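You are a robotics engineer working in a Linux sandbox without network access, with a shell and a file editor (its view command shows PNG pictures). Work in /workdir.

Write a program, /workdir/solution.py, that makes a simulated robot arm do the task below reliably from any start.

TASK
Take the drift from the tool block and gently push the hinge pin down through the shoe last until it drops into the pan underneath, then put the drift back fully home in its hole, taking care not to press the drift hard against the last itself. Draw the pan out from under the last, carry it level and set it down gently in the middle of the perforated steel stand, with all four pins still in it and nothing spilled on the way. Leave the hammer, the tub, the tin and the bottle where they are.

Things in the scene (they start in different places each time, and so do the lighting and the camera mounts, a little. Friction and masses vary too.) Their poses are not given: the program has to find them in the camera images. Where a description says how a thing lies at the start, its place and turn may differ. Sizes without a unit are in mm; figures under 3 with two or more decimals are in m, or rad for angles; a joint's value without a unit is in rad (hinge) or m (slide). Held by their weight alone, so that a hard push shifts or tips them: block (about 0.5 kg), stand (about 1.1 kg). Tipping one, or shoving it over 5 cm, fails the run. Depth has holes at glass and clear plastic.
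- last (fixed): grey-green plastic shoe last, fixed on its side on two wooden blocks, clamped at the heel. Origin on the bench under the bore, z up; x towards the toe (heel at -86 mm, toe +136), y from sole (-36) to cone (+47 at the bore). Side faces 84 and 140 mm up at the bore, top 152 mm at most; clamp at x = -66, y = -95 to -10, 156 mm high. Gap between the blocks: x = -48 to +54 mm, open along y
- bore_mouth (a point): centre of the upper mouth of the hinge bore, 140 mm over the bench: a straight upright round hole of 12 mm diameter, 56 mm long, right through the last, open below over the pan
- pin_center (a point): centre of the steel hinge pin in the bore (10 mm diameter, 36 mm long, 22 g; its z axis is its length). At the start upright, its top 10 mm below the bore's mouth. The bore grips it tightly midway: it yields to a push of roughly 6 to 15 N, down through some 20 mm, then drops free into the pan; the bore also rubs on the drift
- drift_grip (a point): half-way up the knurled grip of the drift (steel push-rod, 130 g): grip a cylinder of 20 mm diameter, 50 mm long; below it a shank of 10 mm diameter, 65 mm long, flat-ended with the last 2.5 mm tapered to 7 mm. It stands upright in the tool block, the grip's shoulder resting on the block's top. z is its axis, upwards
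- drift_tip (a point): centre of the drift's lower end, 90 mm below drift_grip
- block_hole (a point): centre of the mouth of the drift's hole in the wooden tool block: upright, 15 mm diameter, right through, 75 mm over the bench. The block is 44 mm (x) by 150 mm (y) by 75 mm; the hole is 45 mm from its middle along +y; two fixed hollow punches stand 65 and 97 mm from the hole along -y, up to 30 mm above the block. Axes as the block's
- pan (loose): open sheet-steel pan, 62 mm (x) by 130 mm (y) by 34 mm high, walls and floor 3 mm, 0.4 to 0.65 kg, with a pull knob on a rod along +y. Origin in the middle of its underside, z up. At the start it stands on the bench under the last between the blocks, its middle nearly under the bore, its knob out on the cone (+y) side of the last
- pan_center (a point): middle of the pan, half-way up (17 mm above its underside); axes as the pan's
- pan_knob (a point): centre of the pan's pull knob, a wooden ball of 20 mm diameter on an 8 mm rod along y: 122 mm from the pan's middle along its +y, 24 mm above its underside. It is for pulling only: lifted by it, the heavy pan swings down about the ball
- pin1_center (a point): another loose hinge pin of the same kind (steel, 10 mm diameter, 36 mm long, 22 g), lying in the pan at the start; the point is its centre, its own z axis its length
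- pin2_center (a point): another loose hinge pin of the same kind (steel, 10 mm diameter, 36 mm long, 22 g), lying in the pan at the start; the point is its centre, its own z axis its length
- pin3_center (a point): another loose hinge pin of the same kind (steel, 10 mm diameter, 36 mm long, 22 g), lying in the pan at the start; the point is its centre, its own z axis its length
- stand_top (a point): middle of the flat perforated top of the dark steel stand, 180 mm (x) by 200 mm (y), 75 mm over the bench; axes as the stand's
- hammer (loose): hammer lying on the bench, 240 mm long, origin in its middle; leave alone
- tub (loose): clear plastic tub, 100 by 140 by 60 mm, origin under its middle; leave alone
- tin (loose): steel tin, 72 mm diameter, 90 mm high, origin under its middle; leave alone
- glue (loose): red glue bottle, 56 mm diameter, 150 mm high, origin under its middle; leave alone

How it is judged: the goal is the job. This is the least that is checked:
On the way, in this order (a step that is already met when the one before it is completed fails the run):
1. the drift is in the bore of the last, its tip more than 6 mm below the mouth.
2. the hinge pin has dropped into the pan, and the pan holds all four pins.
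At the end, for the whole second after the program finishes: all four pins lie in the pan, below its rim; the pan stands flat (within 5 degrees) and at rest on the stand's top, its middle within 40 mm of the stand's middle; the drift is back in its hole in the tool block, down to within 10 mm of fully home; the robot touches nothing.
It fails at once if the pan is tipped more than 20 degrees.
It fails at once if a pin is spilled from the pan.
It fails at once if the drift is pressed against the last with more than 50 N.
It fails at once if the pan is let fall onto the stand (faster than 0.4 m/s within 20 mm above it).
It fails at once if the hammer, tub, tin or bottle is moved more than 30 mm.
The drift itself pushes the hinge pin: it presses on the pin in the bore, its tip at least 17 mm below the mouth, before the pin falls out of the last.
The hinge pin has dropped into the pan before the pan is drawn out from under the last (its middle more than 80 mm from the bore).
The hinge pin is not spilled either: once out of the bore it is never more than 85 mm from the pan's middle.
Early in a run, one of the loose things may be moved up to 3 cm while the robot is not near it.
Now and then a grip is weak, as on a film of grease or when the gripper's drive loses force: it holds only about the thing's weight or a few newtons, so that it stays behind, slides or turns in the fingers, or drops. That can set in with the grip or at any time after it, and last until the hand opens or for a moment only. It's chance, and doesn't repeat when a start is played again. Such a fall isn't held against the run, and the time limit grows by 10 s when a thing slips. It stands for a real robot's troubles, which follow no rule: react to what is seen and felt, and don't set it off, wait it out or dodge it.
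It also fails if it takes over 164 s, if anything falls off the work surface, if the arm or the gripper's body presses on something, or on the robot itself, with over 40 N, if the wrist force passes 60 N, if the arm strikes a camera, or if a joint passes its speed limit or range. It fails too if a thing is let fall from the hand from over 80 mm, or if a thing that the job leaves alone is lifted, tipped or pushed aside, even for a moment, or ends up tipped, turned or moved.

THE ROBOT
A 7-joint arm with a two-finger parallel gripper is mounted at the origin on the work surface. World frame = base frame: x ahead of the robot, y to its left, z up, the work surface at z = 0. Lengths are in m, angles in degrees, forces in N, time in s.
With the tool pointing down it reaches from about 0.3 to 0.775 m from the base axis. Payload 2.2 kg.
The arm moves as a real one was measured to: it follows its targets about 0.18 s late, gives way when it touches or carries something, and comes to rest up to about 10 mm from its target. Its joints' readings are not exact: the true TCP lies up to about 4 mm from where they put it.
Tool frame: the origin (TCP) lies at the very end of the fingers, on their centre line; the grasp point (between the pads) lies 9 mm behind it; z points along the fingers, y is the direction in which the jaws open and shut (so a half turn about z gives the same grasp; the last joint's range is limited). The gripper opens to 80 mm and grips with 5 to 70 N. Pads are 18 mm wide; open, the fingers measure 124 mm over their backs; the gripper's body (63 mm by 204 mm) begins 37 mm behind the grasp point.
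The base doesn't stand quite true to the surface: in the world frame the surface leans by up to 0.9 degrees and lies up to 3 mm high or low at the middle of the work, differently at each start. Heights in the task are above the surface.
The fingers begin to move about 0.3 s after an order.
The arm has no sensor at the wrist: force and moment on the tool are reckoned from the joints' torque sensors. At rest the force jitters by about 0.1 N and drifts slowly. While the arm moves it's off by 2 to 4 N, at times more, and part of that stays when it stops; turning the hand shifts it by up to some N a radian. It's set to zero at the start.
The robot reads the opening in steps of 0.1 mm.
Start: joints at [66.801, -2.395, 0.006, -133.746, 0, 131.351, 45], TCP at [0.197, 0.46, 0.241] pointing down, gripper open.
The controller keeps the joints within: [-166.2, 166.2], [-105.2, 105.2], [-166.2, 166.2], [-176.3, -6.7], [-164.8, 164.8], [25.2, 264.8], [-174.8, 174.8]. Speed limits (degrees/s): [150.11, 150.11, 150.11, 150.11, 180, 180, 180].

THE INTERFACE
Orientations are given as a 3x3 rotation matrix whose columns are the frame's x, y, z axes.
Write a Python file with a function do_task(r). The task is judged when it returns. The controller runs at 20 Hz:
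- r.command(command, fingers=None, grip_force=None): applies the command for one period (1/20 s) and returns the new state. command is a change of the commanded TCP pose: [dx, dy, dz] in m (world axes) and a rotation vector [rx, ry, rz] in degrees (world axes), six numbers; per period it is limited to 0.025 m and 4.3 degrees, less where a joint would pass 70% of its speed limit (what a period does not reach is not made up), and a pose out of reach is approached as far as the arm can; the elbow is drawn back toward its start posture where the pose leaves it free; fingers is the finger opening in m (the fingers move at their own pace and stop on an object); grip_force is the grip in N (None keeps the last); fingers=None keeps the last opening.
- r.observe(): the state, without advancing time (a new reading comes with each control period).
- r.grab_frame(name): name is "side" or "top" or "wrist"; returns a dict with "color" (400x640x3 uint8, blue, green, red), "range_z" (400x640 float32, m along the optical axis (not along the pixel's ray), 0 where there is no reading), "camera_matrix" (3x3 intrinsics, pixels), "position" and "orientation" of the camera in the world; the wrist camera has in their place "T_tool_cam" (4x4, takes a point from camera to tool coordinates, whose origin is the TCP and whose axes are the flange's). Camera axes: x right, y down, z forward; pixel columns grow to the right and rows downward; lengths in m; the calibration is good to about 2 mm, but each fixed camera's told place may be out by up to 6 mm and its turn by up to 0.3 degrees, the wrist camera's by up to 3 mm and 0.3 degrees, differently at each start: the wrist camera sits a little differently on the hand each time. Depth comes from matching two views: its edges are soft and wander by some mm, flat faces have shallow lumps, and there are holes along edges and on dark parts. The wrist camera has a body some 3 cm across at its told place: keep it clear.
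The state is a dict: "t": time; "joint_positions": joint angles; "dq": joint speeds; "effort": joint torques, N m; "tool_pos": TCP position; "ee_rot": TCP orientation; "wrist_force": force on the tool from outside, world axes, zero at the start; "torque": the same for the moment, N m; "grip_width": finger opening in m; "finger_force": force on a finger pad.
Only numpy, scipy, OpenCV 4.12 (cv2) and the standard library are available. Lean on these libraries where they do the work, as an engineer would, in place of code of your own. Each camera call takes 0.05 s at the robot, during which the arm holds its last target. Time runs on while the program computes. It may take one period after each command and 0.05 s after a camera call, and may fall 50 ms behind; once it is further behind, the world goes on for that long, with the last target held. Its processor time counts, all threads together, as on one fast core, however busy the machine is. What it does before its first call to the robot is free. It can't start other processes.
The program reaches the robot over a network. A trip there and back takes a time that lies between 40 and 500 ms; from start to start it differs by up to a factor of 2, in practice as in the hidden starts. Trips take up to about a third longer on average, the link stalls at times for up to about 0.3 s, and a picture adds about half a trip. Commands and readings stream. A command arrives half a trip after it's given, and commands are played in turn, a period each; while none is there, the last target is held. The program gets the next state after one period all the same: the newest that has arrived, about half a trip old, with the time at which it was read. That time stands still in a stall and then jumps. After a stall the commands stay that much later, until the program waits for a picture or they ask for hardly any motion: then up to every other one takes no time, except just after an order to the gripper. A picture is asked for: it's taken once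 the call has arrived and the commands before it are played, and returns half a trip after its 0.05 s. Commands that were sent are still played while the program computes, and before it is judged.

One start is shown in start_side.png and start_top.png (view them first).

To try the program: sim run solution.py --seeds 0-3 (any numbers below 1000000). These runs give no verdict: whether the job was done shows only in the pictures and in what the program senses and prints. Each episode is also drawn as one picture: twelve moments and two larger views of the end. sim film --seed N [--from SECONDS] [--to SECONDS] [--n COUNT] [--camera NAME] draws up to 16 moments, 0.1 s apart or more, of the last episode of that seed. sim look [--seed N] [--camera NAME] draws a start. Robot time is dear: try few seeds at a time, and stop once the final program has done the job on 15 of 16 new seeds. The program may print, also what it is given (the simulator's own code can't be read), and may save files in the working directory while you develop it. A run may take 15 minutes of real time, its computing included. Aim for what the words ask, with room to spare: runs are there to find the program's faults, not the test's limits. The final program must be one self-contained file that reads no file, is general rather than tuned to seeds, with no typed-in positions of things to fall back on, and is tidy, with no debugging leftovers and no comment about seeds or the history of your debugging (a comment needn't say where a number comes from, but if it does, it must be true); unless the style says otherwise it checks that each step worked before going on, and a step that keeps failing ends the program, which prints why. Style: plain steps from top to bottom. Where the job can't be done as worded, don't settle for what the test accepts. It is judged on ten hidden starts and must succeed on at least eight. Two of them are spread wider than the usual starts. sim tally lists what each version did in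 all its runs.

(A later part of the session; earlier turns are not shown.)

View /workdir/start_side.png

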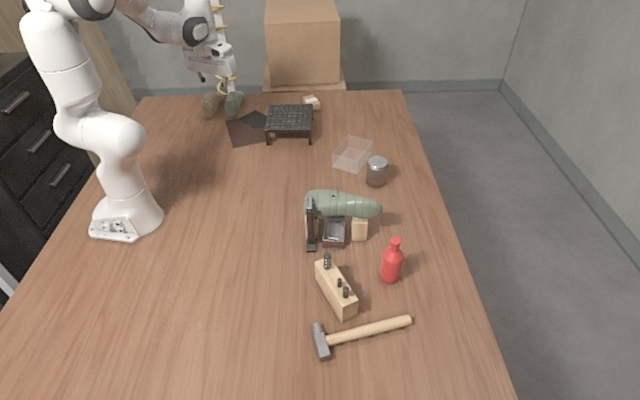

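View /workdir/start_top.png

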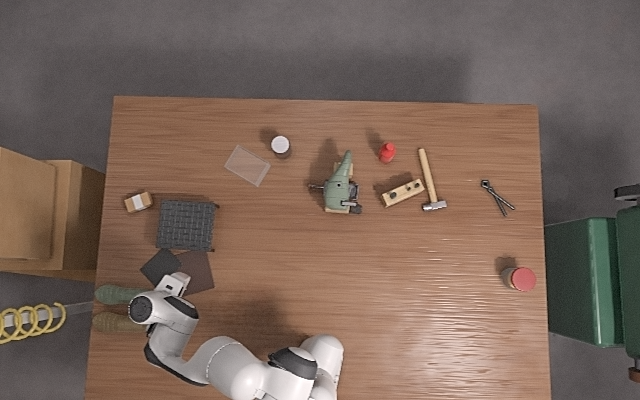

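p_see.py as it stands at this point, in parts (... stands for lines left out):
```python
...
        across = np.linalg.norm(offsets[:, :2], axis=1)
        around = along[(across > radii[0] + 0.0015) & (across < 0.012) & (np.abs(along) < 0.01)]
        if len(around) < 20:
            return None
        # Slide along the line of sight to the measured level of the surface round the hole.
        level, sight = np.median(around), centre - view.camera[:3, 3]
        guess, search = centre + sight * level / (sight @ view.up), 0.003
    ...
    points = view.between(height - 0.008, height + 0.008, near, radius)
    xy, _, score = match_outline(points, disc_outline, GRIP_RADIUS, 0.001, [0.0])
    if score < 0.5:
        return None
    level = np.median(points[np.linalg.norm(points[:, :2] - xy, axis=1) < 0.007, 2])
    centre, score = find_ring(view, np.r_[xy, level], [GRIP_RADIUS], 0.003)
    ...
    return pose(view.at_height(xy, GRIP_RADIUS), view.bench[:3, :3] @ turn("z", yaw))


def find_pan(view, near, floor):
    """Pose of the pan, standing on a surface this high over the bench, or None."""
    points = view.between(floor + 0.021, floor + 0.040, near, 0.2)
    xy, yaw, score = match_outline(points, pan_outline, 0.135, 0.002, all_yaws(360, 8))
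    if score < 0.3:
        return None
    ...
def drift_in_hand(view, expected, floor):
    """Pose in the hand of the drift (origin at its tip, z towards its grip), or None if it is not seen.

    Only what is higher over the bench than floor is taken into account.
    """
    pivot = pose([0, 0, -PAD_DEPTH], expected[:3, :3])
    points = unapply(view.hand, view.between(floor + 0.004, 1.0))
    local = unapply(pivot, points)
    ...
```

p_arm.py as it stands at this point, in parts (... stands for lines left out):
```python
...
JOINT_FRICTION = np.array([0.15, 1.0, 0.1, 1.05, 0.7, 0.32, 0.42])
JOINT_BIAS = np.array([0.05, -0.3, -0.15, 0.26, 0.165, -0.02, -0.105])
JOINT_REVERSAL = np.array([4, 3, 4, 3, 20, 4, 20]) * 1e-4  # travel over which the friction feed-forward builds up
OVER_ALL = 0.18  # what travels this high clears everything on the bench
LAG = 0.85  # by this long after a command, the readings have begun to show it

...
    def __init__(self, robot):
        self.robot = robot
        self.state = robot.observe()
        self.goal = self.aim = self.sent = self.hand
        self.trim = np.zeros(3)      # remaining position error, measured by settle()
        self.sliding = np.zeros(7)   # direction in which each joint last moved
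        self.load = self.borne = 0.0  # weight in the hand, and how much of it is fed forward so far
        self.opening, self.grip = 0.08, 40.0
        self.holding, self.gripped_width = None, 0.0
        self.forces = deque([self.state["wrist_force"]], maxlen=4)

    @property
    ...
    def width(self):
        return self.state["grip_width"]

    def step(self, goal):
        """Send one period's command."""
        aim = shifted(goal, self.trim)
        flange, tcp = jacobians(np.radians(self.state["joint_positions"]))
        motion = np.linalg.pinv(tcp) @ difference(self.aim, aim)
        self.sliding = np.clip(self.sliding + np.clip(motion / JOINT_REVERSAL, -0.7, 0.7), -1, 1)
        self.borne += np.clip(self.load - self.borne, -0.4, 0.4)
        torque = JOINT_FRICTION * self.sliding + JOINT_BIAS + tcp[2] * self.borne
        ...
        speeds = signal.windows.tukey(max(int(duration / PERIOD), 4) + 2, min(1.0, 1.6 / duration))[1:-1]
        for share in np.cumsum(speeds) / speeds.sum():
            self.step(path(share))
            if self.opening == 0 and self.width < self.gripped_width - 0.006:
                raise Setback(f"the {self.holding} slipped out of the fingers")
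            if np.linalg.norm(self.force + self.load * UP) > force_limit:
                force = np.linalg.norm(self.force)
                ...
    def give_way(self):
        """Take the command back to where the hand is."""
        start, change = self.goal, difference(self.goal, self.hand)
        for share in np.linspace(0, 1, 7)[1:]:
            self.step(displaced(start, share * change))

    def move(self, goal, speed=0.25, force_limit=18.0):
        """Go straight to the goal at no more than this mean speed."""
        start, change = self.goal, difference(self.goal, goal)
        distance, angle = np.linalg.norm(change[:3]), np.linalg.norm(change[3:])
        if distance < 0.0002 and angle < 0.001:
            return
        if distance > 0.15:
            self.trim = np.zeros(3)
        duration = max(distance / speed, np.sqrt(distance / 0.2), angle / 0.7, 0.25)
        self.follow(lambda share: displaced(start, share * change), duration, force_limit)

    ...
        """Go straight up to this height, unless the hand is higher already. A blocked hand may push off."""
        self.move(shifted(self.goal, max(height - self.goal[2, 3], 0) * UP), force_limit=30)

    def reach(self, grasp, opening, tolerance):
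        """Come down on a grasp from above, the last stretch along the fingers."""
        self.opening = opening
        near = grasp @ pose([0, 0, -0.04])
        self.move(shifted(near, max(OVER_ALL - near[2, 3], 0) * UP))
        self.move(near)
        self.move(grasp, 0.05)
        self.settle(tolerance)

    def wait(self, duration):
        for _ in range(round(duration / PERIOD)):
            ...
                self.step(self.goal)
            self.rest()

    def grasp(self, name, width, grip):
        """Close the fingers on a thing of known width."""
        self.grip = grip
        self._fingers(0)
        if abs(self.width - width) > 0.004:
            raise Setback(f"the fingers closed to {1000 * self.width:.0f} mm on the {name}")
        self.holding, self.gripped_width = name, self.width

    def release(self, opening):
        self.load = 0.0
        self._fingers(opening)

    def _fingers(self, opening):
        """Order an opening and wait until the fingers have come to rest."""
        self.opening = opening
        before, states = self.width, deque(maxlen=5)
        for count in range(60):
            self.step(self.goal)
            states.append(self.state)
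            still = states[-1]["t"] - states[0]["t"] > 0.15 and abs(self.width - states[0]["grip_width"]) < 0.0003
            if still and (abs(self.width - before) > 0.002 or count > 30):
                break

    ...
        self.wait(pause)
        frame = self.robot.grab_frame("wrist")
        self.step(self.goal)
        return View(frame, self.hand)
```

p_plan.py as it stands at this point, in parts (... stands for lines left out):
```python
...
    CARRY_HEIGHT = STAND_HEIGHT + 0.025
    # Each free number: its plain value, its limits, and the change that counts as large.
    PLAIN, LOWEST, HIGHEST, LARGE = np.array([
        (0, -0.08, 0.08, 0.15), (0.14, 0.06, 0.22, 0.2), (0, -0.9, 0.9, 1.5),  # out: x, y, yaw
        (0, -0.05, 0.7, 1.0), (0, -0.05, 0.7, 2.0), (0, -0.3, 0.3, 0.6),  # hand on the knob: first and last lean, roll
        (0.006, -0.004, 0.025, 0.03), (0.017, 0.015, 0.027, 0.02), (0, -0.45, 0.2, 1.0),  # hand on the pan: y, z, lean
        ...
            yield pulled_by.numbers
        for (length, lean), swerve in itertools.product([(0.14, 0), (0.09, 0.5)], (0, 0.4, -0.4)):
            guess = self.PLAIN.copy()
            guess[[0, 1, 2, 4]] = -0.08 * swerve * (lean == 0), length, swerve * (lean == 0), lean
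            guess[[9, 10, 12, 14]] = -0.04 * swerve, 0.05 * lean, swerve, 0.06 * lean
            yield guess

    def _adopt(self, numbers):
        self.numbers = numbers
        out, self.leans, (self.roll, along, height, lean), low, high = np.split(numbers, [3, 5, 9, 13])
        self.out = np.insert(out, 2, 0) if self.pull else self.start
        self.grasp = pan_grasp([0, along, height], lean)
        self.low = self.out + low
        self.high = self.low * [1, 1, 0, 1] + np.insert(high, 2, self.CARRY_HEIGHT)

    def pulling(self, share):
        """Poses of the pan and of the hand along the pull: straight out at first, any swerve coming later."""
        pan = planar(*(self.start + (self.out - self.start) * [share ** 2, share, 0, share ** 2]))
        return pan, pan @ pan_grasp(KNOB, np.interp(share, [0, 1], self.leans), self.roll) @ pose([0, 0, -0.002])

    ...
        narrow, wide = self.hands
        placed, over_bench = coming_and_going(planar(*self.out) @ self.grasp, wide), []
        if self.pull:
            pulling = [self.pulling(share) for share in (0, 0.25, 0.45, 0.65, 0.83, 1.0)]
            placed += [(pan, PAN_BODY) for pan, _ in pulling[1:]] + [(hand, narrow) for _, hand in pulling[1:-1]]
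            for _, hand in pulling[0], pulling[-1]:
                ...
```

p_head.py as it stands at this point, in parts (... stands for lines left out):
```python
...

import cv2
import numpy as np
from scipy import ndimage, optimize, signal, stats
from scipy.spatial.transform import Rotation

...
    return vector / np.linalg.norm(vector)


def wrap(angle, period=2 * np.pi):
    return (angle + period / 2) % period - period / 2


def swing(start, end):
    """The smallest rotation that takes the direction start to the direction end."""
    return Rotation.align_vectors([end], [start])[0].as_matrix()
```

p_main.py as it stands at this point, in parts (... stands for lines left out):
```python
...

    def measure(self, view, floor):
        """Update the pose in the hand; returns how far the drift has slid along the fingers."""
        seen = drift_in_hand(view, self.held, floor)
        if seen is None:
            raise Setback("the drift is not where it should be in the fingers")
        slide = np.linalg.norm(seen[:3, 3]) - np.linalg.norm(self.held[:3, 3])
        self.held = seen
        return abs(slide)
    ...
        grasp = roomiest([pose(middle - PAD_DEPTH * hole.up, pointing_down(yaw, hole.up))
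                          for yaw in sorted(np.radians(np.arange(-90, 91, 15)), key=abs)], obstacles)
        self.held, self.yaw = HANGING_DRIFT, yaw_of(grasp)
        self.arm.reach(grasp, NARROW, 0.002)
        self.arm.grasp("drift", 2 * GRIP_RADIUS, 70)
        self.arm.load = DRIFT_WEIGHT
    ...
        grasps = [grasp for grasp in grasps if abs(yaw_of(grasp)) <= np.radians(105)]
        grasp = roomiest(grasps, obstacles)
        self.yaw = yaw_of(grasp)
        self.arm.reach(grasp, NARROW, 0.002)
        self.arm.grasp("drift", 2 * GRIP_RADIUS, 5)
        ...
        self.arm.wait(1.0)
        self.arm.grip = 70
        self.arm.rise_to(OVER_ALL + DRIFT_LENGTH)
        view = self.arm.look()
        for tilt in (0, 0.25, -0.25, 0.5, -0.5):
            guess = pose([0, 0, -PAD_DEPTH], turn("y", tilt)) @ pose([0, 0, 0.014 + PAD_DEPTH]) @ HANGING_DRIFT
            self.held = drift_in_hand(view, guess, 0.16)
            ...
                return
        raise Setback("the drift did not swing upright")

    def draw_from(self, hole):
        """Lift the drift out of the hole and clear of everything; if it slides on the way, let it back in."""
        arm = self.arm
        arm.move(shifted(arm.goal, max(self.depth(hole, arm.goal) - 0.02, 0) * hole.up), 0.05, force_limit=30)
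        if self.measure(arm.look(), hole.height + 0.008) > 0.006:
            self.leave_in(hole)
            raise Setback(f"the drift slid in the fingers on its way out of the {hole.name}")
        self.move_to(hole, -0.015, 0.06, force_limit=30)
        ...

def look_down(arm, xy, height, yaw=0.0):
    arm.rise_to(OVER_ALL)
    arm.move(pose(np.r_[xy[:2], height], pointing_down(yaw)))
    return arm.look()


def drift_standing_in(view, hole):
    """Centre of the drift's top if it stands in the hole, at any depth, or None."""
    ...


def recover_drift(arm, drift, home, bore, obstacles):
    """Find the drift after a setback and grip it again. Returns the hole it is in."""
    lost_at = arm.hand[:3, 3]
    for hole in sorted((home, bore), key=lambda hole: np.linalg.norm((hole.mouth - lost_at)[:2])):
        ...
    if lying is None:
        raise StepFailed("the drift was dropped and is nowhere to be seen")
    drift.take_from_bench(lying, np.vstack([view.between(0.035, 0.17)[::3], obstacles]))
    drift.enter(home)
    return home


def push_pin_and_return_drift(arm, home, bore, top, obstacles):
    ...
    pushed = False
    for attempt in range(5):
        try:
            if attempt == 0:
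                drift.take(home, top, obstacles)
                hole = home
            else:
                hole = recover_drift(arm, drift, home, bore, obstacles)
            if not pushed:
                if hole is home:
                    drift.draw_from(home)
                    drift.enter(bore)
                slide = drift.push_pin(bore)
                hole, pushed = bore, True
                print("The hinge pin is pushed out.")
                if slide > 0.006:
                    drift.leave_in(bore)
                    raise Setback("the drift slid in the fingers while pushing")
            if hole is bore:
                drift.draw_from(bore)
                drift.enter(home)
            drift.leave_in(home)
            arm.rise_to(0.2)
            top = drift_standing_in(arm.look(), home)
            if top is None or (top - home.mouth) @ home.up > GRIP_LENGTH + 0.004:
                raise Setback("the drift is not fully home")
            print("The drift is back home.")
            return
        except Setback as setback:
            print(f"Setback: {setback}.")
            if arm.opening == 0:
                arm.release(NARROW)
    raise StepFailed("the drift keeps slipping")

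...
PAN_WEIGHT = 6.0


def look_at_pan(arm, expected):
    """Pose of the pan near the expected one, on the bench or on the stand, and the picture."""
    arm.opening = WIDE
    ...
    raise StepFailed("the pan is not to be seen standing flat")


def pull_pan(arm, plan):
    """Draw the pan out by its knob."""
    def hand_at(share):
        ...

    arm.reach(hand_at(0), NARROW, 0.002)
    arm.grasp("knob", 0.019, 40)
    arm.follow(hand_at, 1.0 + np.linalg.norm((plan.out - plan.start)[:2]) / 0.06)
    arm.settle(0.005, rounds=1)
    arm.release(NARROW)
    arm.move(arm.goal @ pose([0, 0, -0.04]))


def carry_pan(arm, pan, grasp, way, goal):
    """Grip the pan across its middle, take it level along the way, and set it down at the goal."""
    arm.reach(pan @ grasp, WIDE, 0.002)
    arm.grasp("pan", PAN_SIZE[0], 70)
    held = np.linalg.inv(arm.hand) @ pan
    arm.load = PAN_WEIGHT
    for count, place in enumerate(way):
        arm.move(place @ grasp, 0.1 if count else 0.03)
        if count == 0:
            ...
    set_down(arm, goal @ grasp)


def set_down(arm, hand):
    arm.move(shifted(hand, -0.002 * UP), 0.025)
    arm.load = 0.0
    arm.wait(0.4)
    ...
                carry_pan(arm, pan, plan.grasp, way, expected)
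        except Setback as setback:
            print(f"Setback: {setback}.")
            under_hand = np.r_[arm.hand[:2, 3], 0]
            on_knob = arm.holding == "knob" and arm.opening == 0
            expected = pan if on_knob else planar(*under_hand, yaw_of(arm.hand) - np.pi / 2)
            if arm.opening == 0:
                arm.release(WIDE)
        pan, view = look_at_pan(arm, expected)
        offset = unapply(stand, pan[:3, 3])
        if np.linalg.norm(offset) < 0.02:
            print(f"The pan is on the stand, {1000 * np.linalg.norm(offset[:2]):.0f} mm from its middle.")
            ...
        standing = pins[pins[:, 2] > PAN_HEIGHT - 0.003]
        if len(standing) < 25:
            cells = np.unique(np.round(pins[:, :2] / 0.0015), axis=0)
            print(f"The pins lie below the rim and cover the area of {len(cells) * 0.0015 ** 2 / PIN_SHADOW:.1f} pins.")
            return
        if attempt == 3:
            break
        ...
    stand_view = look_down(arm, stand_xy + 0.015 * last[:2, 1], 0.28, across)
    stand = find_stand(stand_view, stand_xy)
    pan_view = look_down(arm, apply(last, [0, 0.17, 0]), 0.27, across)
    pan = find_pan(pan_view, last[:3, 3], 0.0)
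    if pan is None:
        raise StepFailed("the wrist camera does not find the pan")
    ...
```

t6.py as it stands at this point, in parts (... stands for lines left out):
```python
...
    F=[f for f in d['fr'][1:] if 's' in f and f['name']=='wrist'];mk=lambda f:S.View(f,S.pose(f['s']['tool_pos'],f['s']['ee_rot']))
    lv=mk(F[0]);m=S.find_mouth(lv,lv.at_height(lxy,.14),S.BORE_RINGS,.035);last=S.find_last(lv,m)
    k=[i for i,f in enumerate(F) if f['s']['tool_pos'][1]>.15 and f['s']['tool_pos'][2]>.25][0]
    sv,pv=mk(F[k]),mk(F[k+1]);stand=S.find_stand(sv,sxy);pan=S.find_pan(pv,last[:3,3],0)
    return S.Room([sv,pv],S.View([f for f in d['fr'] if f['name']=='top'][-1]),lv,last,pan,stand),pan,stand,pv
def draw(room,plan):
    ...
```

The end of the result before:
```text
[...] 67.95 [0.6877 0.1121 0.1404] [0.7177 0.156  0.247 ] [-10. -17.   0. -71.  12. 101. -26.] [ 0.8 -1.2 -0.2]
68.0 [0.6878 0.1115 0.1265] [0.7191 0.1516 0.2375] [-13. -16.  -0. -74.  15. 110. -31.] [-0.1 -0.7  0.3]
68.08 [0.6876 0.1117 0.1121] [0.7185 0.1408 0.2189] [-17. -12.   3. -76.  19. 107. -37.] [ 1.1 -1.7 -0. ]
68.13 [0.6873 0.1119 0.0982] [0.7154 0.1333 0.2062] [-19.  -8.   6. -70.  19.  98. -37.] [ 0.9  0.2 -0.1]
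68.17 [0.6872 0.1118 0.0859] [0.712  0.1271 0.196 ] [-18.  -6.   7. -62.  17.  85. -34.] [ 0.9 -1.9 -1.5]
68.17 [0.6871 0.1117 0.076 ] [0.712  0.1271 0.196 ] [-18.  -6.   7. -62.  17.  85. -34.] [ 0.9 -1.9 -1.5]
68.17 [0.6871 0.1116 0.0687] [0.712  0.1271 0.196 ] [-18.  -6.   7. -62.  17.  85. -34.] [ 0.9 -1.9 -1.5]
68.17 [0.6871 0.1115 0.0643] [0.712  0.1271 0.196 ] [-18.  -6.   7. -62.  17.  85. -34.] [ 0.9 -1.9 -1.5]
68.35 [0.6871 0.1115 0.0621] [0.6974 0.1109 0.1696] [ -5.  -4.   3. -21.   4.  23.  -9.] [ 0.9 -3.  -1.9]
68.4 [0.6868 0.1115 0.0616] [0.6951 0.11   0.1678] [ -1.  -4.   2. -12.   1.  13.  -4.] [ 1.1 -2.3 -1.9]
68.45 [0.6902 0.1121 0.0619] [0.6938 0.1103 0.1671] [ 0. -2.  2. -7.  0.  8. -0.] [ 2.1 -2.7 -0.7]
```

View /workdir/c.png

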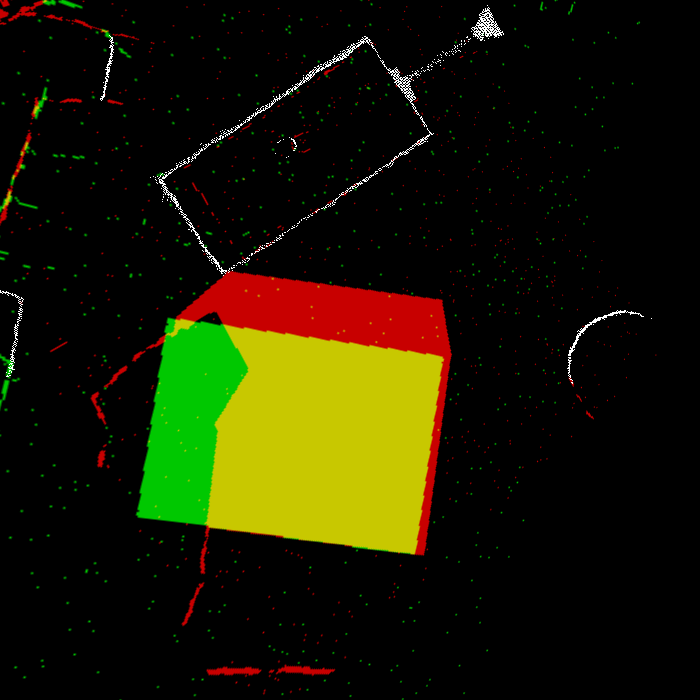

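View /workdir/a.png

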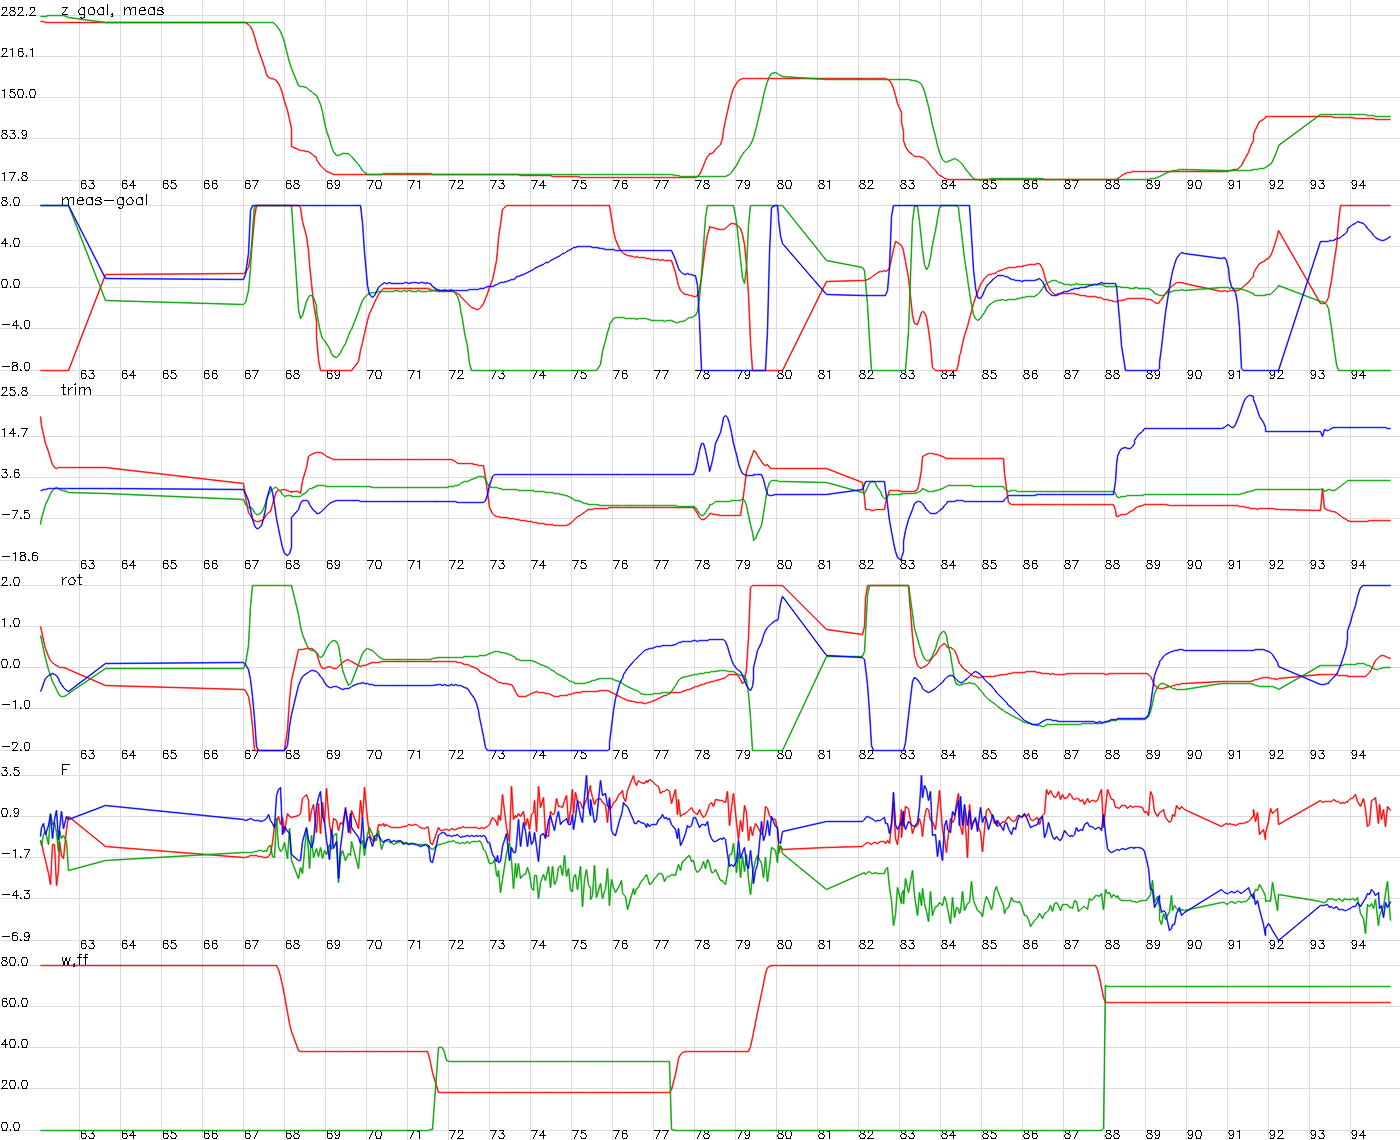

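```bash
cd /workdir; python3 - <<'E'
def sub(s,a,b):
    assert a in s,a
    return s.replace(a,b)
s=open('p_see.py').read()
s=sub(s,'''def find_pan(view, near, floor):
    """Pose of the pan, standing on a surface this high over the bench, or None."""
    points = view.between(floor + 0.021, floor + 0.040, near, 0.2)
    xy, yaw, score = match_outline(points, pan_outline, 0.135, 0.002, all_yaws(360, 8))''','''def find_pan(view, expected, floor):
    """Pose of the pan, roughly as expected and standing on a surface this high over the bench, or None."""
    points = view.between(floor + 0.021, floor + 0.040, expected[:3, 3], 0.2)
    xy, yaw, score = match_outline(points, pan_outline, 0.135, 0.002, yaw_of(expected) + all_yaws(120, 4))''')
open('p_see.py','w').write(s)

a=open('p_arm.py').read()
a=sub(a,'''        flange, tcp = jacobians(np.radians(self.state["joint_positions"]))
        motion = np.linalg.pinv(tcp) @ difference(self.aim, aim)
''','''        joints = np.radians(self.state["joint_positions"])
        flange, tcp = jacobians(joints)
        elbow = ELBOW_RETURN * (self.posture - joints)
        motion = elbow + np.linalg.pinv(tcp) @ (difference(self.aim, aim) - tcp @ elbow)
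''')
a=sub(a,"OVER_ALL =","ELBOW_RETURN = 0.03  # share of the way back to its start posture that the elbow is drawn in a period\nOVER_ALL =")
a=sub(a,"        self.goal = self.aim","        self.posture = np.radians(self.state[\"joint_positions\"])\n        self.goal = self.aim")
a=sub(a,"        self.holding, self.gripped_width = None, 0.0\n","        self.gripped, self.gripped_width = None, 0.0\n")
a=sub(a,'''    def step(self''','''    @property
    def is_holding(self):
        return self.gripped is not None and self.width > self.gripped_width - 0.006

    @property
    def grip_is_weak(self):
        return self.state["finger_force"] < 0.5 * self.grip

    def step(self''')
a=sub(a,'''            if self.opening == 0 and self.width < self.gripped_width - 0.006:
                raise Setback(f"the {self.holding} slipped''','''            if self.gripped and not self.is_holding:
                raise Setback(f"the {self.gripped} slipped''')
a=sub(a,'''        distance, angle = np.linalg.norm(change[:3]), np.linalg.norm(change[3:])
        if distance < 0.0002 and angle < 0.001:
            return
''','''        distance, angle = np.linalg.norm(change[:3]), np.linalg.norm(change[3:])
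        if distance < 0.0002 and angle < 0.001:
            return
        if angle > 2 and change[5] * (yaw_of(goal) - yaw_of(start)) < 0:
            change[3:] *= 1 - 2 * np.pi / angle  # the short way round would pass the last joint's limit
''')
a=sub(a,"duration = max(distance / speed, np.sqrt(distance / 0.2), angle / 0.7, 0.25)","tilt, spin = np.linalg.norm(change[3:5]), abs(change[5])\n        duration = max(distance / speed, np.sqrt(distance / 0.2), tilt / 0.3, spin / 0.7, 0.25)")
a=sub(a,'''        self.move(near)
        self.move(grasp, 0.05)
        self.settle(tolerance)
''','''        self.move(near, 0.13)
        self.move(grasp, 0.04, force_limit=12)
        self.settle(tolerance)
        if np.linalg.norm(self.error()) > 0.007:
            self.give_way()
            raise Setback("the hand did not get to its grasp")
''')
i=a.index("    def grasp(self");j=a.index("    def _fingers")
a=a[:i]+'''    def grasp(self, name, width, grip):
        """Close the fingers on a thing of known width; if the grip feels weak, open them and try again."""
        opening, self.grip = self.opening, grip
        for _ in range(3):
            self._fingers(0)
            self.wait(0.15)
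            if abs(self.width - width) < 0.004 and not self.grip_is_weak:
                self.gripped, self.gripped_width = name, self.width
                return
            found, force = self.width, self.state["finger_force"]
            self._fingers(opening)
            if abs(found - width) >= 0.004:
                raise Setback(f"the fingers closed to {1000 * found:.0f} mm on the {name}")
            print(f"The grip on the {name} is weak ({force:.0f} N); gripping again.")
        raise StepFailed(f"the grip on the {name} stays weak")

    def release(self, opening):
        self.gripped, self.load = None, 0.0
        self._fingers(opening)

'''+a[j:]
a=sub(a,'''        return View(frame, self.hand)
''','''        return View(frame, self.hand)

    def resync(self):
        """With the hand free and at rest, accept where it is if the arm could not follow its commands."""
        miss = difference(self.goal, self.hand)
        if np.linalg.norm(miss[:3]) > 0.012 or np.linalg.norm(miss[3:]) > 0.06:
            self.rest()
            miss = difference(self.goal, self.hand)
            self.goal, self.aim, self.sent = (displaced(frame, miss) for frame in (self.goal, self.aim, self.sent))
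''')
a=sub(a,"def reach(self, grasp, opening, tolerance)","def reach(self, grasp, opening)").replace("self.settle(tolerance)\n        if","self.settle(0.002, rounds=3)\n        if")
open('p_arm.py','w').write(a)

p=open('p_plan.py').read()
p=sub(p,"(0, -0.08, 0.08, 0.15), (0.14, 0.06, 0.22, 0.2), (0, -0.9, 0.9, 1.5),  # out: x, y, yaw","(0.14, 0.06, 0.24, 0.2), (0, -0.5, 0.5, 1.5), (0, -0.9, 0.9, 1.5), (0, -0.9, 0.9, 1.5),  # pull: how far, 3 yaws")
p=sub(p,'''            guess[[0, 1, 2, 4]] = -0.08 * swerve * (lean == 0), length, swerve * (lean == 0), lean
            guess[[9, 10, 12, 14]] =''','''            guess[[0, 2, 3, 5]] = length, swerve * (lean == 0), swerve * (lean == 0), lean
            guess[[10, 11, 13, 15]] =''')
i=p.index("        out, self.leans");j=p.index("        self.grasp = pan_grasp")
p=p[:i]+'''        (reach,), yaws, self.leans, (self.roll, along, height, lean), low, high = np.split(numbers, [1, 4, 6, 10, 14])
        # Pulled by its knob, the pan follows like a trailer: its middle only ever moves along its length.
        shares = np.linspace(0, 1, 31)
        yaws = np.interp(shares, np.linspace(0, 1, 4), np.r_[self.start[3], yaws])
        velocity = max(reach - self.start[1], 0) * np.c_[-np.sin(yaws), np.cos(yaws), 0 * yaws]
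        self.track = np.c_[self.start[:3] + integrate.cumulative_trapezoid(velocity, shares, axis=0, initial=0), yaws]
        self.out = self.track[-1] if self.pull else self.start
'''+p[j:]
p=sub(p,'''along the pull: straight out at first, any swerve coming later."""
        pan = planar(*(self.start + (self.out - self.start) * [share ** 2, share, 0, share ** 2]))''','''along the pull."""
        pan = planar(*(np.interp(share, np.linspace(0, 1, len(column)), column) for column in self.track.T))''')
p=sub(p,"(0, 0.25, 0.45, 0.65, 0.83, 1.0)","np.linspace(0, 1, 7)")
open('p_plan.py','w').write(p)
h=open('p_head.py').read()
h=h.replace("import ndimage,","import integrate, ndimage,")
h=sub(h,'''def wrap(angle, period=2 * np.pi):
    return (angle + period / 2) % period - period / 2


''','')
open('p_head.py','w').write(h)

m=open('p_main.py').read()
m=m.replace(", NARROW, 0.002)",", NARROW)").replace(", WIDE, 0.002)",", WIDE)")
m=sub(m,'''        seen = drift_in_hand(view, self.held, floor)
        if seen is None:
            raise Setback("the drift is not where it should be in the fingers")
''','''        pads = pose([0, 0, -PAD_DEPTH])
        for tilt in (0, 0.25, -0.25, 0.5, -0.5):
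            seen = drift_in_hand(view, pads @ pose(rotation=turn("y", tilt)) @ np.linalg.inv(pads) @ self.held, floor)
            if seen is not None:
                break
        else:
            raise Setback("the drift is not where it should be in the fingers")
''').replace('''        pads = pose([0, 0, -PAD_DEPTH])
''','').replace('''pads @ pose(rotation=turn("y", tilt)) @ np.linalg.inv(pads) @ self.held''','''turn("y", tilt) @ self.held[:3, :3]''')
s=open('p_see.py').read()
s=sub(s,"pivot = pose([0, 0, -PAD_DEPTH], expected[:3, :3])","pivot = pose([0, 0, -PAD_DEPTH], expected)")
s=sub(s,"    Only what is higher over","    Its orientation must be roughly as expected. Only what is higher over")
open('p_see.py','w').write(s)
i=m.index("        view = self.arm.look()\n        for tilt in (0, 0.25");j=m.index("    def draw_from")
m=m[:i]+'''        self.held = HANGING_DRIFT
        self.measure(self.arm.look(), 0.16)

'''+m[j:]
m=sub(m,"hole.height + 0.008) > 0.006:\n","hole.height + 0.008) > 0.006 or arm.grip_is_weak:\n")
m=sub(m,'''    arm.move(pose(np.r_[xy[:2], height], pointing_down(yaw)))
    return arm.look()''','''    arm.move(pose(np.r_[xy[:2], height], pointing_down(yaw)))
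    view = arm.look()
    arm.resync()
    return view''')
m=sub(m,"Returns the hole it is in.","Returns the hole it is in, or None if it hangs free.")
m=sub(m,"    drift.enter(home)\n    return home\n","    return None\n")
i=m.index("            if attempt == 0:");j=m.index("            drift.leave_in(home)\n")
m=m[:i]+'''            if attempt == 0:
                drift.take(home, top, obstacles)
                hole = home
            elif arm.is_holding:
                arm.rise_to(OVER_ALL + DRIFT_LENGTH)
                drift.measure(arm.look(), 0.16)
                hole = None
            else:
                hole = recover_drift(arm, drift, home, bore, obstacles)
            if not pushed:
                if hole is home:
                    drift.draw_from(home)
                if hole is not bore:
                    drift.enter(bore)
                slide = drift.push_pin(bore)
                hole, pushed = bore, True
                print("The hinge pin is pushed out.")
                if slide > 0.006 or arm.grip_is_weak:
                    drift.leave_in(bore)
                    raise Setback("the grip on the drift gave way while pushing")
            if hole is bore:
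                drift.draw_from(bore)
            if hole is not home:
                drift.enter(home)
'''+m[j:]
m=sub(m,'''            if arm.opening == 0:
                arm.release(NARROW)''','''            if arm.gripped and not arm.is_holding:
                arm.release(NARROW)''')
i=m.index("def look_at_pan");j=m.index("def pull_pan")
m=m[:i]+'''def look_at_pan(arm, expected, ahead=0.0):
    """Pose of the pan near the expected one, on the bench or on the stand, and the picture."""
    arm.opening = WIDE
    view = look_down(arm, apply(expected, [0, 0.01 + ahead, 0]), max(expected[2, 3] + 0.14, OVER_ALL),
                     yaw_of(expected) + np.pi / 2)
    for floor in sorted((0.0, STAND_HEIGHT), key=lambda floor: abs(floor - expected[2, 3])):
        pan = find_pan(view, expected, floor)
        if pan is not None:
            return pan, view
    raise StepFailed("the pan is not to be seen standing flat")


'''+m[j:]
m=sub(m,'''    arm.follow(hand_at, 1.0 + np.linalg.norm((plan.out - plan.start)[:2]) / 0.06)
    arm.settle(0.005, rounds=1)
''','''    arm.follow(hand_at, 1.0 + np.linalg.norm((plan.out - plan.start)[:2]) / 0.06 + np.abs(np.diff(plan.track[:, 3])).sum())
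    arm.settle(0.004, rounds=1)
''')
i=m.index("    for count, place in enumerate(way)");j=m.index("def set_down")
m=m[:i]+'''    passed = []
    try:
        for place in way:
            arm.move(place @ grasp, 0.1 if place is way[-1] else 0.06)
            passed.append(place)
            if place is way[0]:
                arm.settle(0.002, rounds=1)
            # Check the grip just off the ground, and again before crossing to the goal.
            if (place is way[0] or place is way[-2]) and (pan_has_slipped(arm.look(0.2), held) or arm.grip_is_weak):
                raise Setback("the grip on the pan gave way")
    except Setback:
        if arm.is_holding:
            for place in reversed(passed):
                arm.move(place @ grasp, 0.1, force_limit=30)
            set_down(arm, pan @ grasp)
        raise
    set_down(arm, goal @ grasp)


'''+m[j:]
m=sub(m,"    arm.move(shifted(hand, -0.002 * UP), 0.025)","    arm.move(shifted(hand, -0.002 * UP), 0.025, force_limit=35)")
i=m.index("            under_hand =");j=m.index("        offset = unapply(stand")
m=m[:i]+'''            if arm.gripped == "pan":
                expected = planar(*arm.hand[:2, 3], 0, yaw_of(arm.hand) - np.pi / 2)
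            else:
                expected = pan
            if arm.gripped:
                arm.release(WIDE if arm.gripped == "pan" else NARROW)
        under_last = max(0.13 - np.linalg.norm(expected[:3, 3] - room.last[:3, 3]), 0)
        pan, view = look_at_pan(arm, expected, ahead=under_last)
'''+m[j:]
m=sub(m,"find_pan(pan_view, last[:3, 3], 0.0)","find_pan(pan_view, last, 0.0)")
m=sub(m,'''            print(f"The pins lie below the rim and cover the area of {len(cells) * 0.0015 ** 2 / PIN_SHADOW:.1f} pins.")
''','''            count = len(cells) * 0.0015 ** 2 / PIN_SHADOW
            if count < 3.3:
                raise StepFailed(f"only about {count:.1f} pins are to be seen in the pan")
            print(f"All pins lie below the rim; they cover as much of the floor as {count:.1f} pins.")
''')
open('p_main.py','w').write(m)
E
sed -i 's/S.find_pan(pv,last\[:3,3\],0)/S.find_pan(pv,last,0)/' t6.py; cp d/s28.pkl d/b28.pkl; cp d/s18.pkl d/b18.pkl
cat p_head.py p_see.py p_arm.py p_plan.py p_main.py > S.py; python3 t6.py a3 b27; python3 t6.py b28 b18 a18
```

View /workdir/a.png

```text
a3 1.9 10.4 [-0.0001  0.0903  0.     -0.0288] [0.     0.4603] 0.006846375561150828 [0.0057 0.0083] -0.062423111414194224 [ 0.0399  0.0956  0.012  -0.4579] [ 0.0521  0.1328  0.1    -0.4683] 0.000995242695580216
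b27 0.8 11.4 [0.0055 0.1242 0.     0.0485] [0.0005 0.1225] -0.11007663957203599 [0.006 0.008] -3.1492517274762736e-08 [0.0058 0.1304 0.015  0.0385] [0.0059 0.1346 0.1    0.0318] -6.000887320563649
b28 2.0 8.8 [ 0.0059  0.0769  0.     -0.1391] [0.0249 0.6641] 0.06482100852344069 [0.0064 0.0081] -0.10511532881674851 [ 0.0134  0.1038  0.0143 -0.2777] [ 0.0192  0.1481  0.1    -0.5113] -5.99606434129578
b18 3.9 5.2 [-0.0459  0.1552  0.      0.7541] [0.1911 0.325 ] -0.2999999999999846 [0.0065 0.0159] -0.4089138987925646 [-0.0459  0.1552  0.015   0.7541] [-0.0459  0.1552  0.1     0.7541] -14.002100944438823
a18 3.8 5.7 [-0.0386  0.1508  0.      0.8028] [0.1202 0.1525] -0.2999999999997689 [0.0076 0.0163] -0.39947375731772267 [-0.042   0.1508  0.0149  0.7972] [-0.0405  0.1508  0.1     0.7995] -14.001959300019857
```

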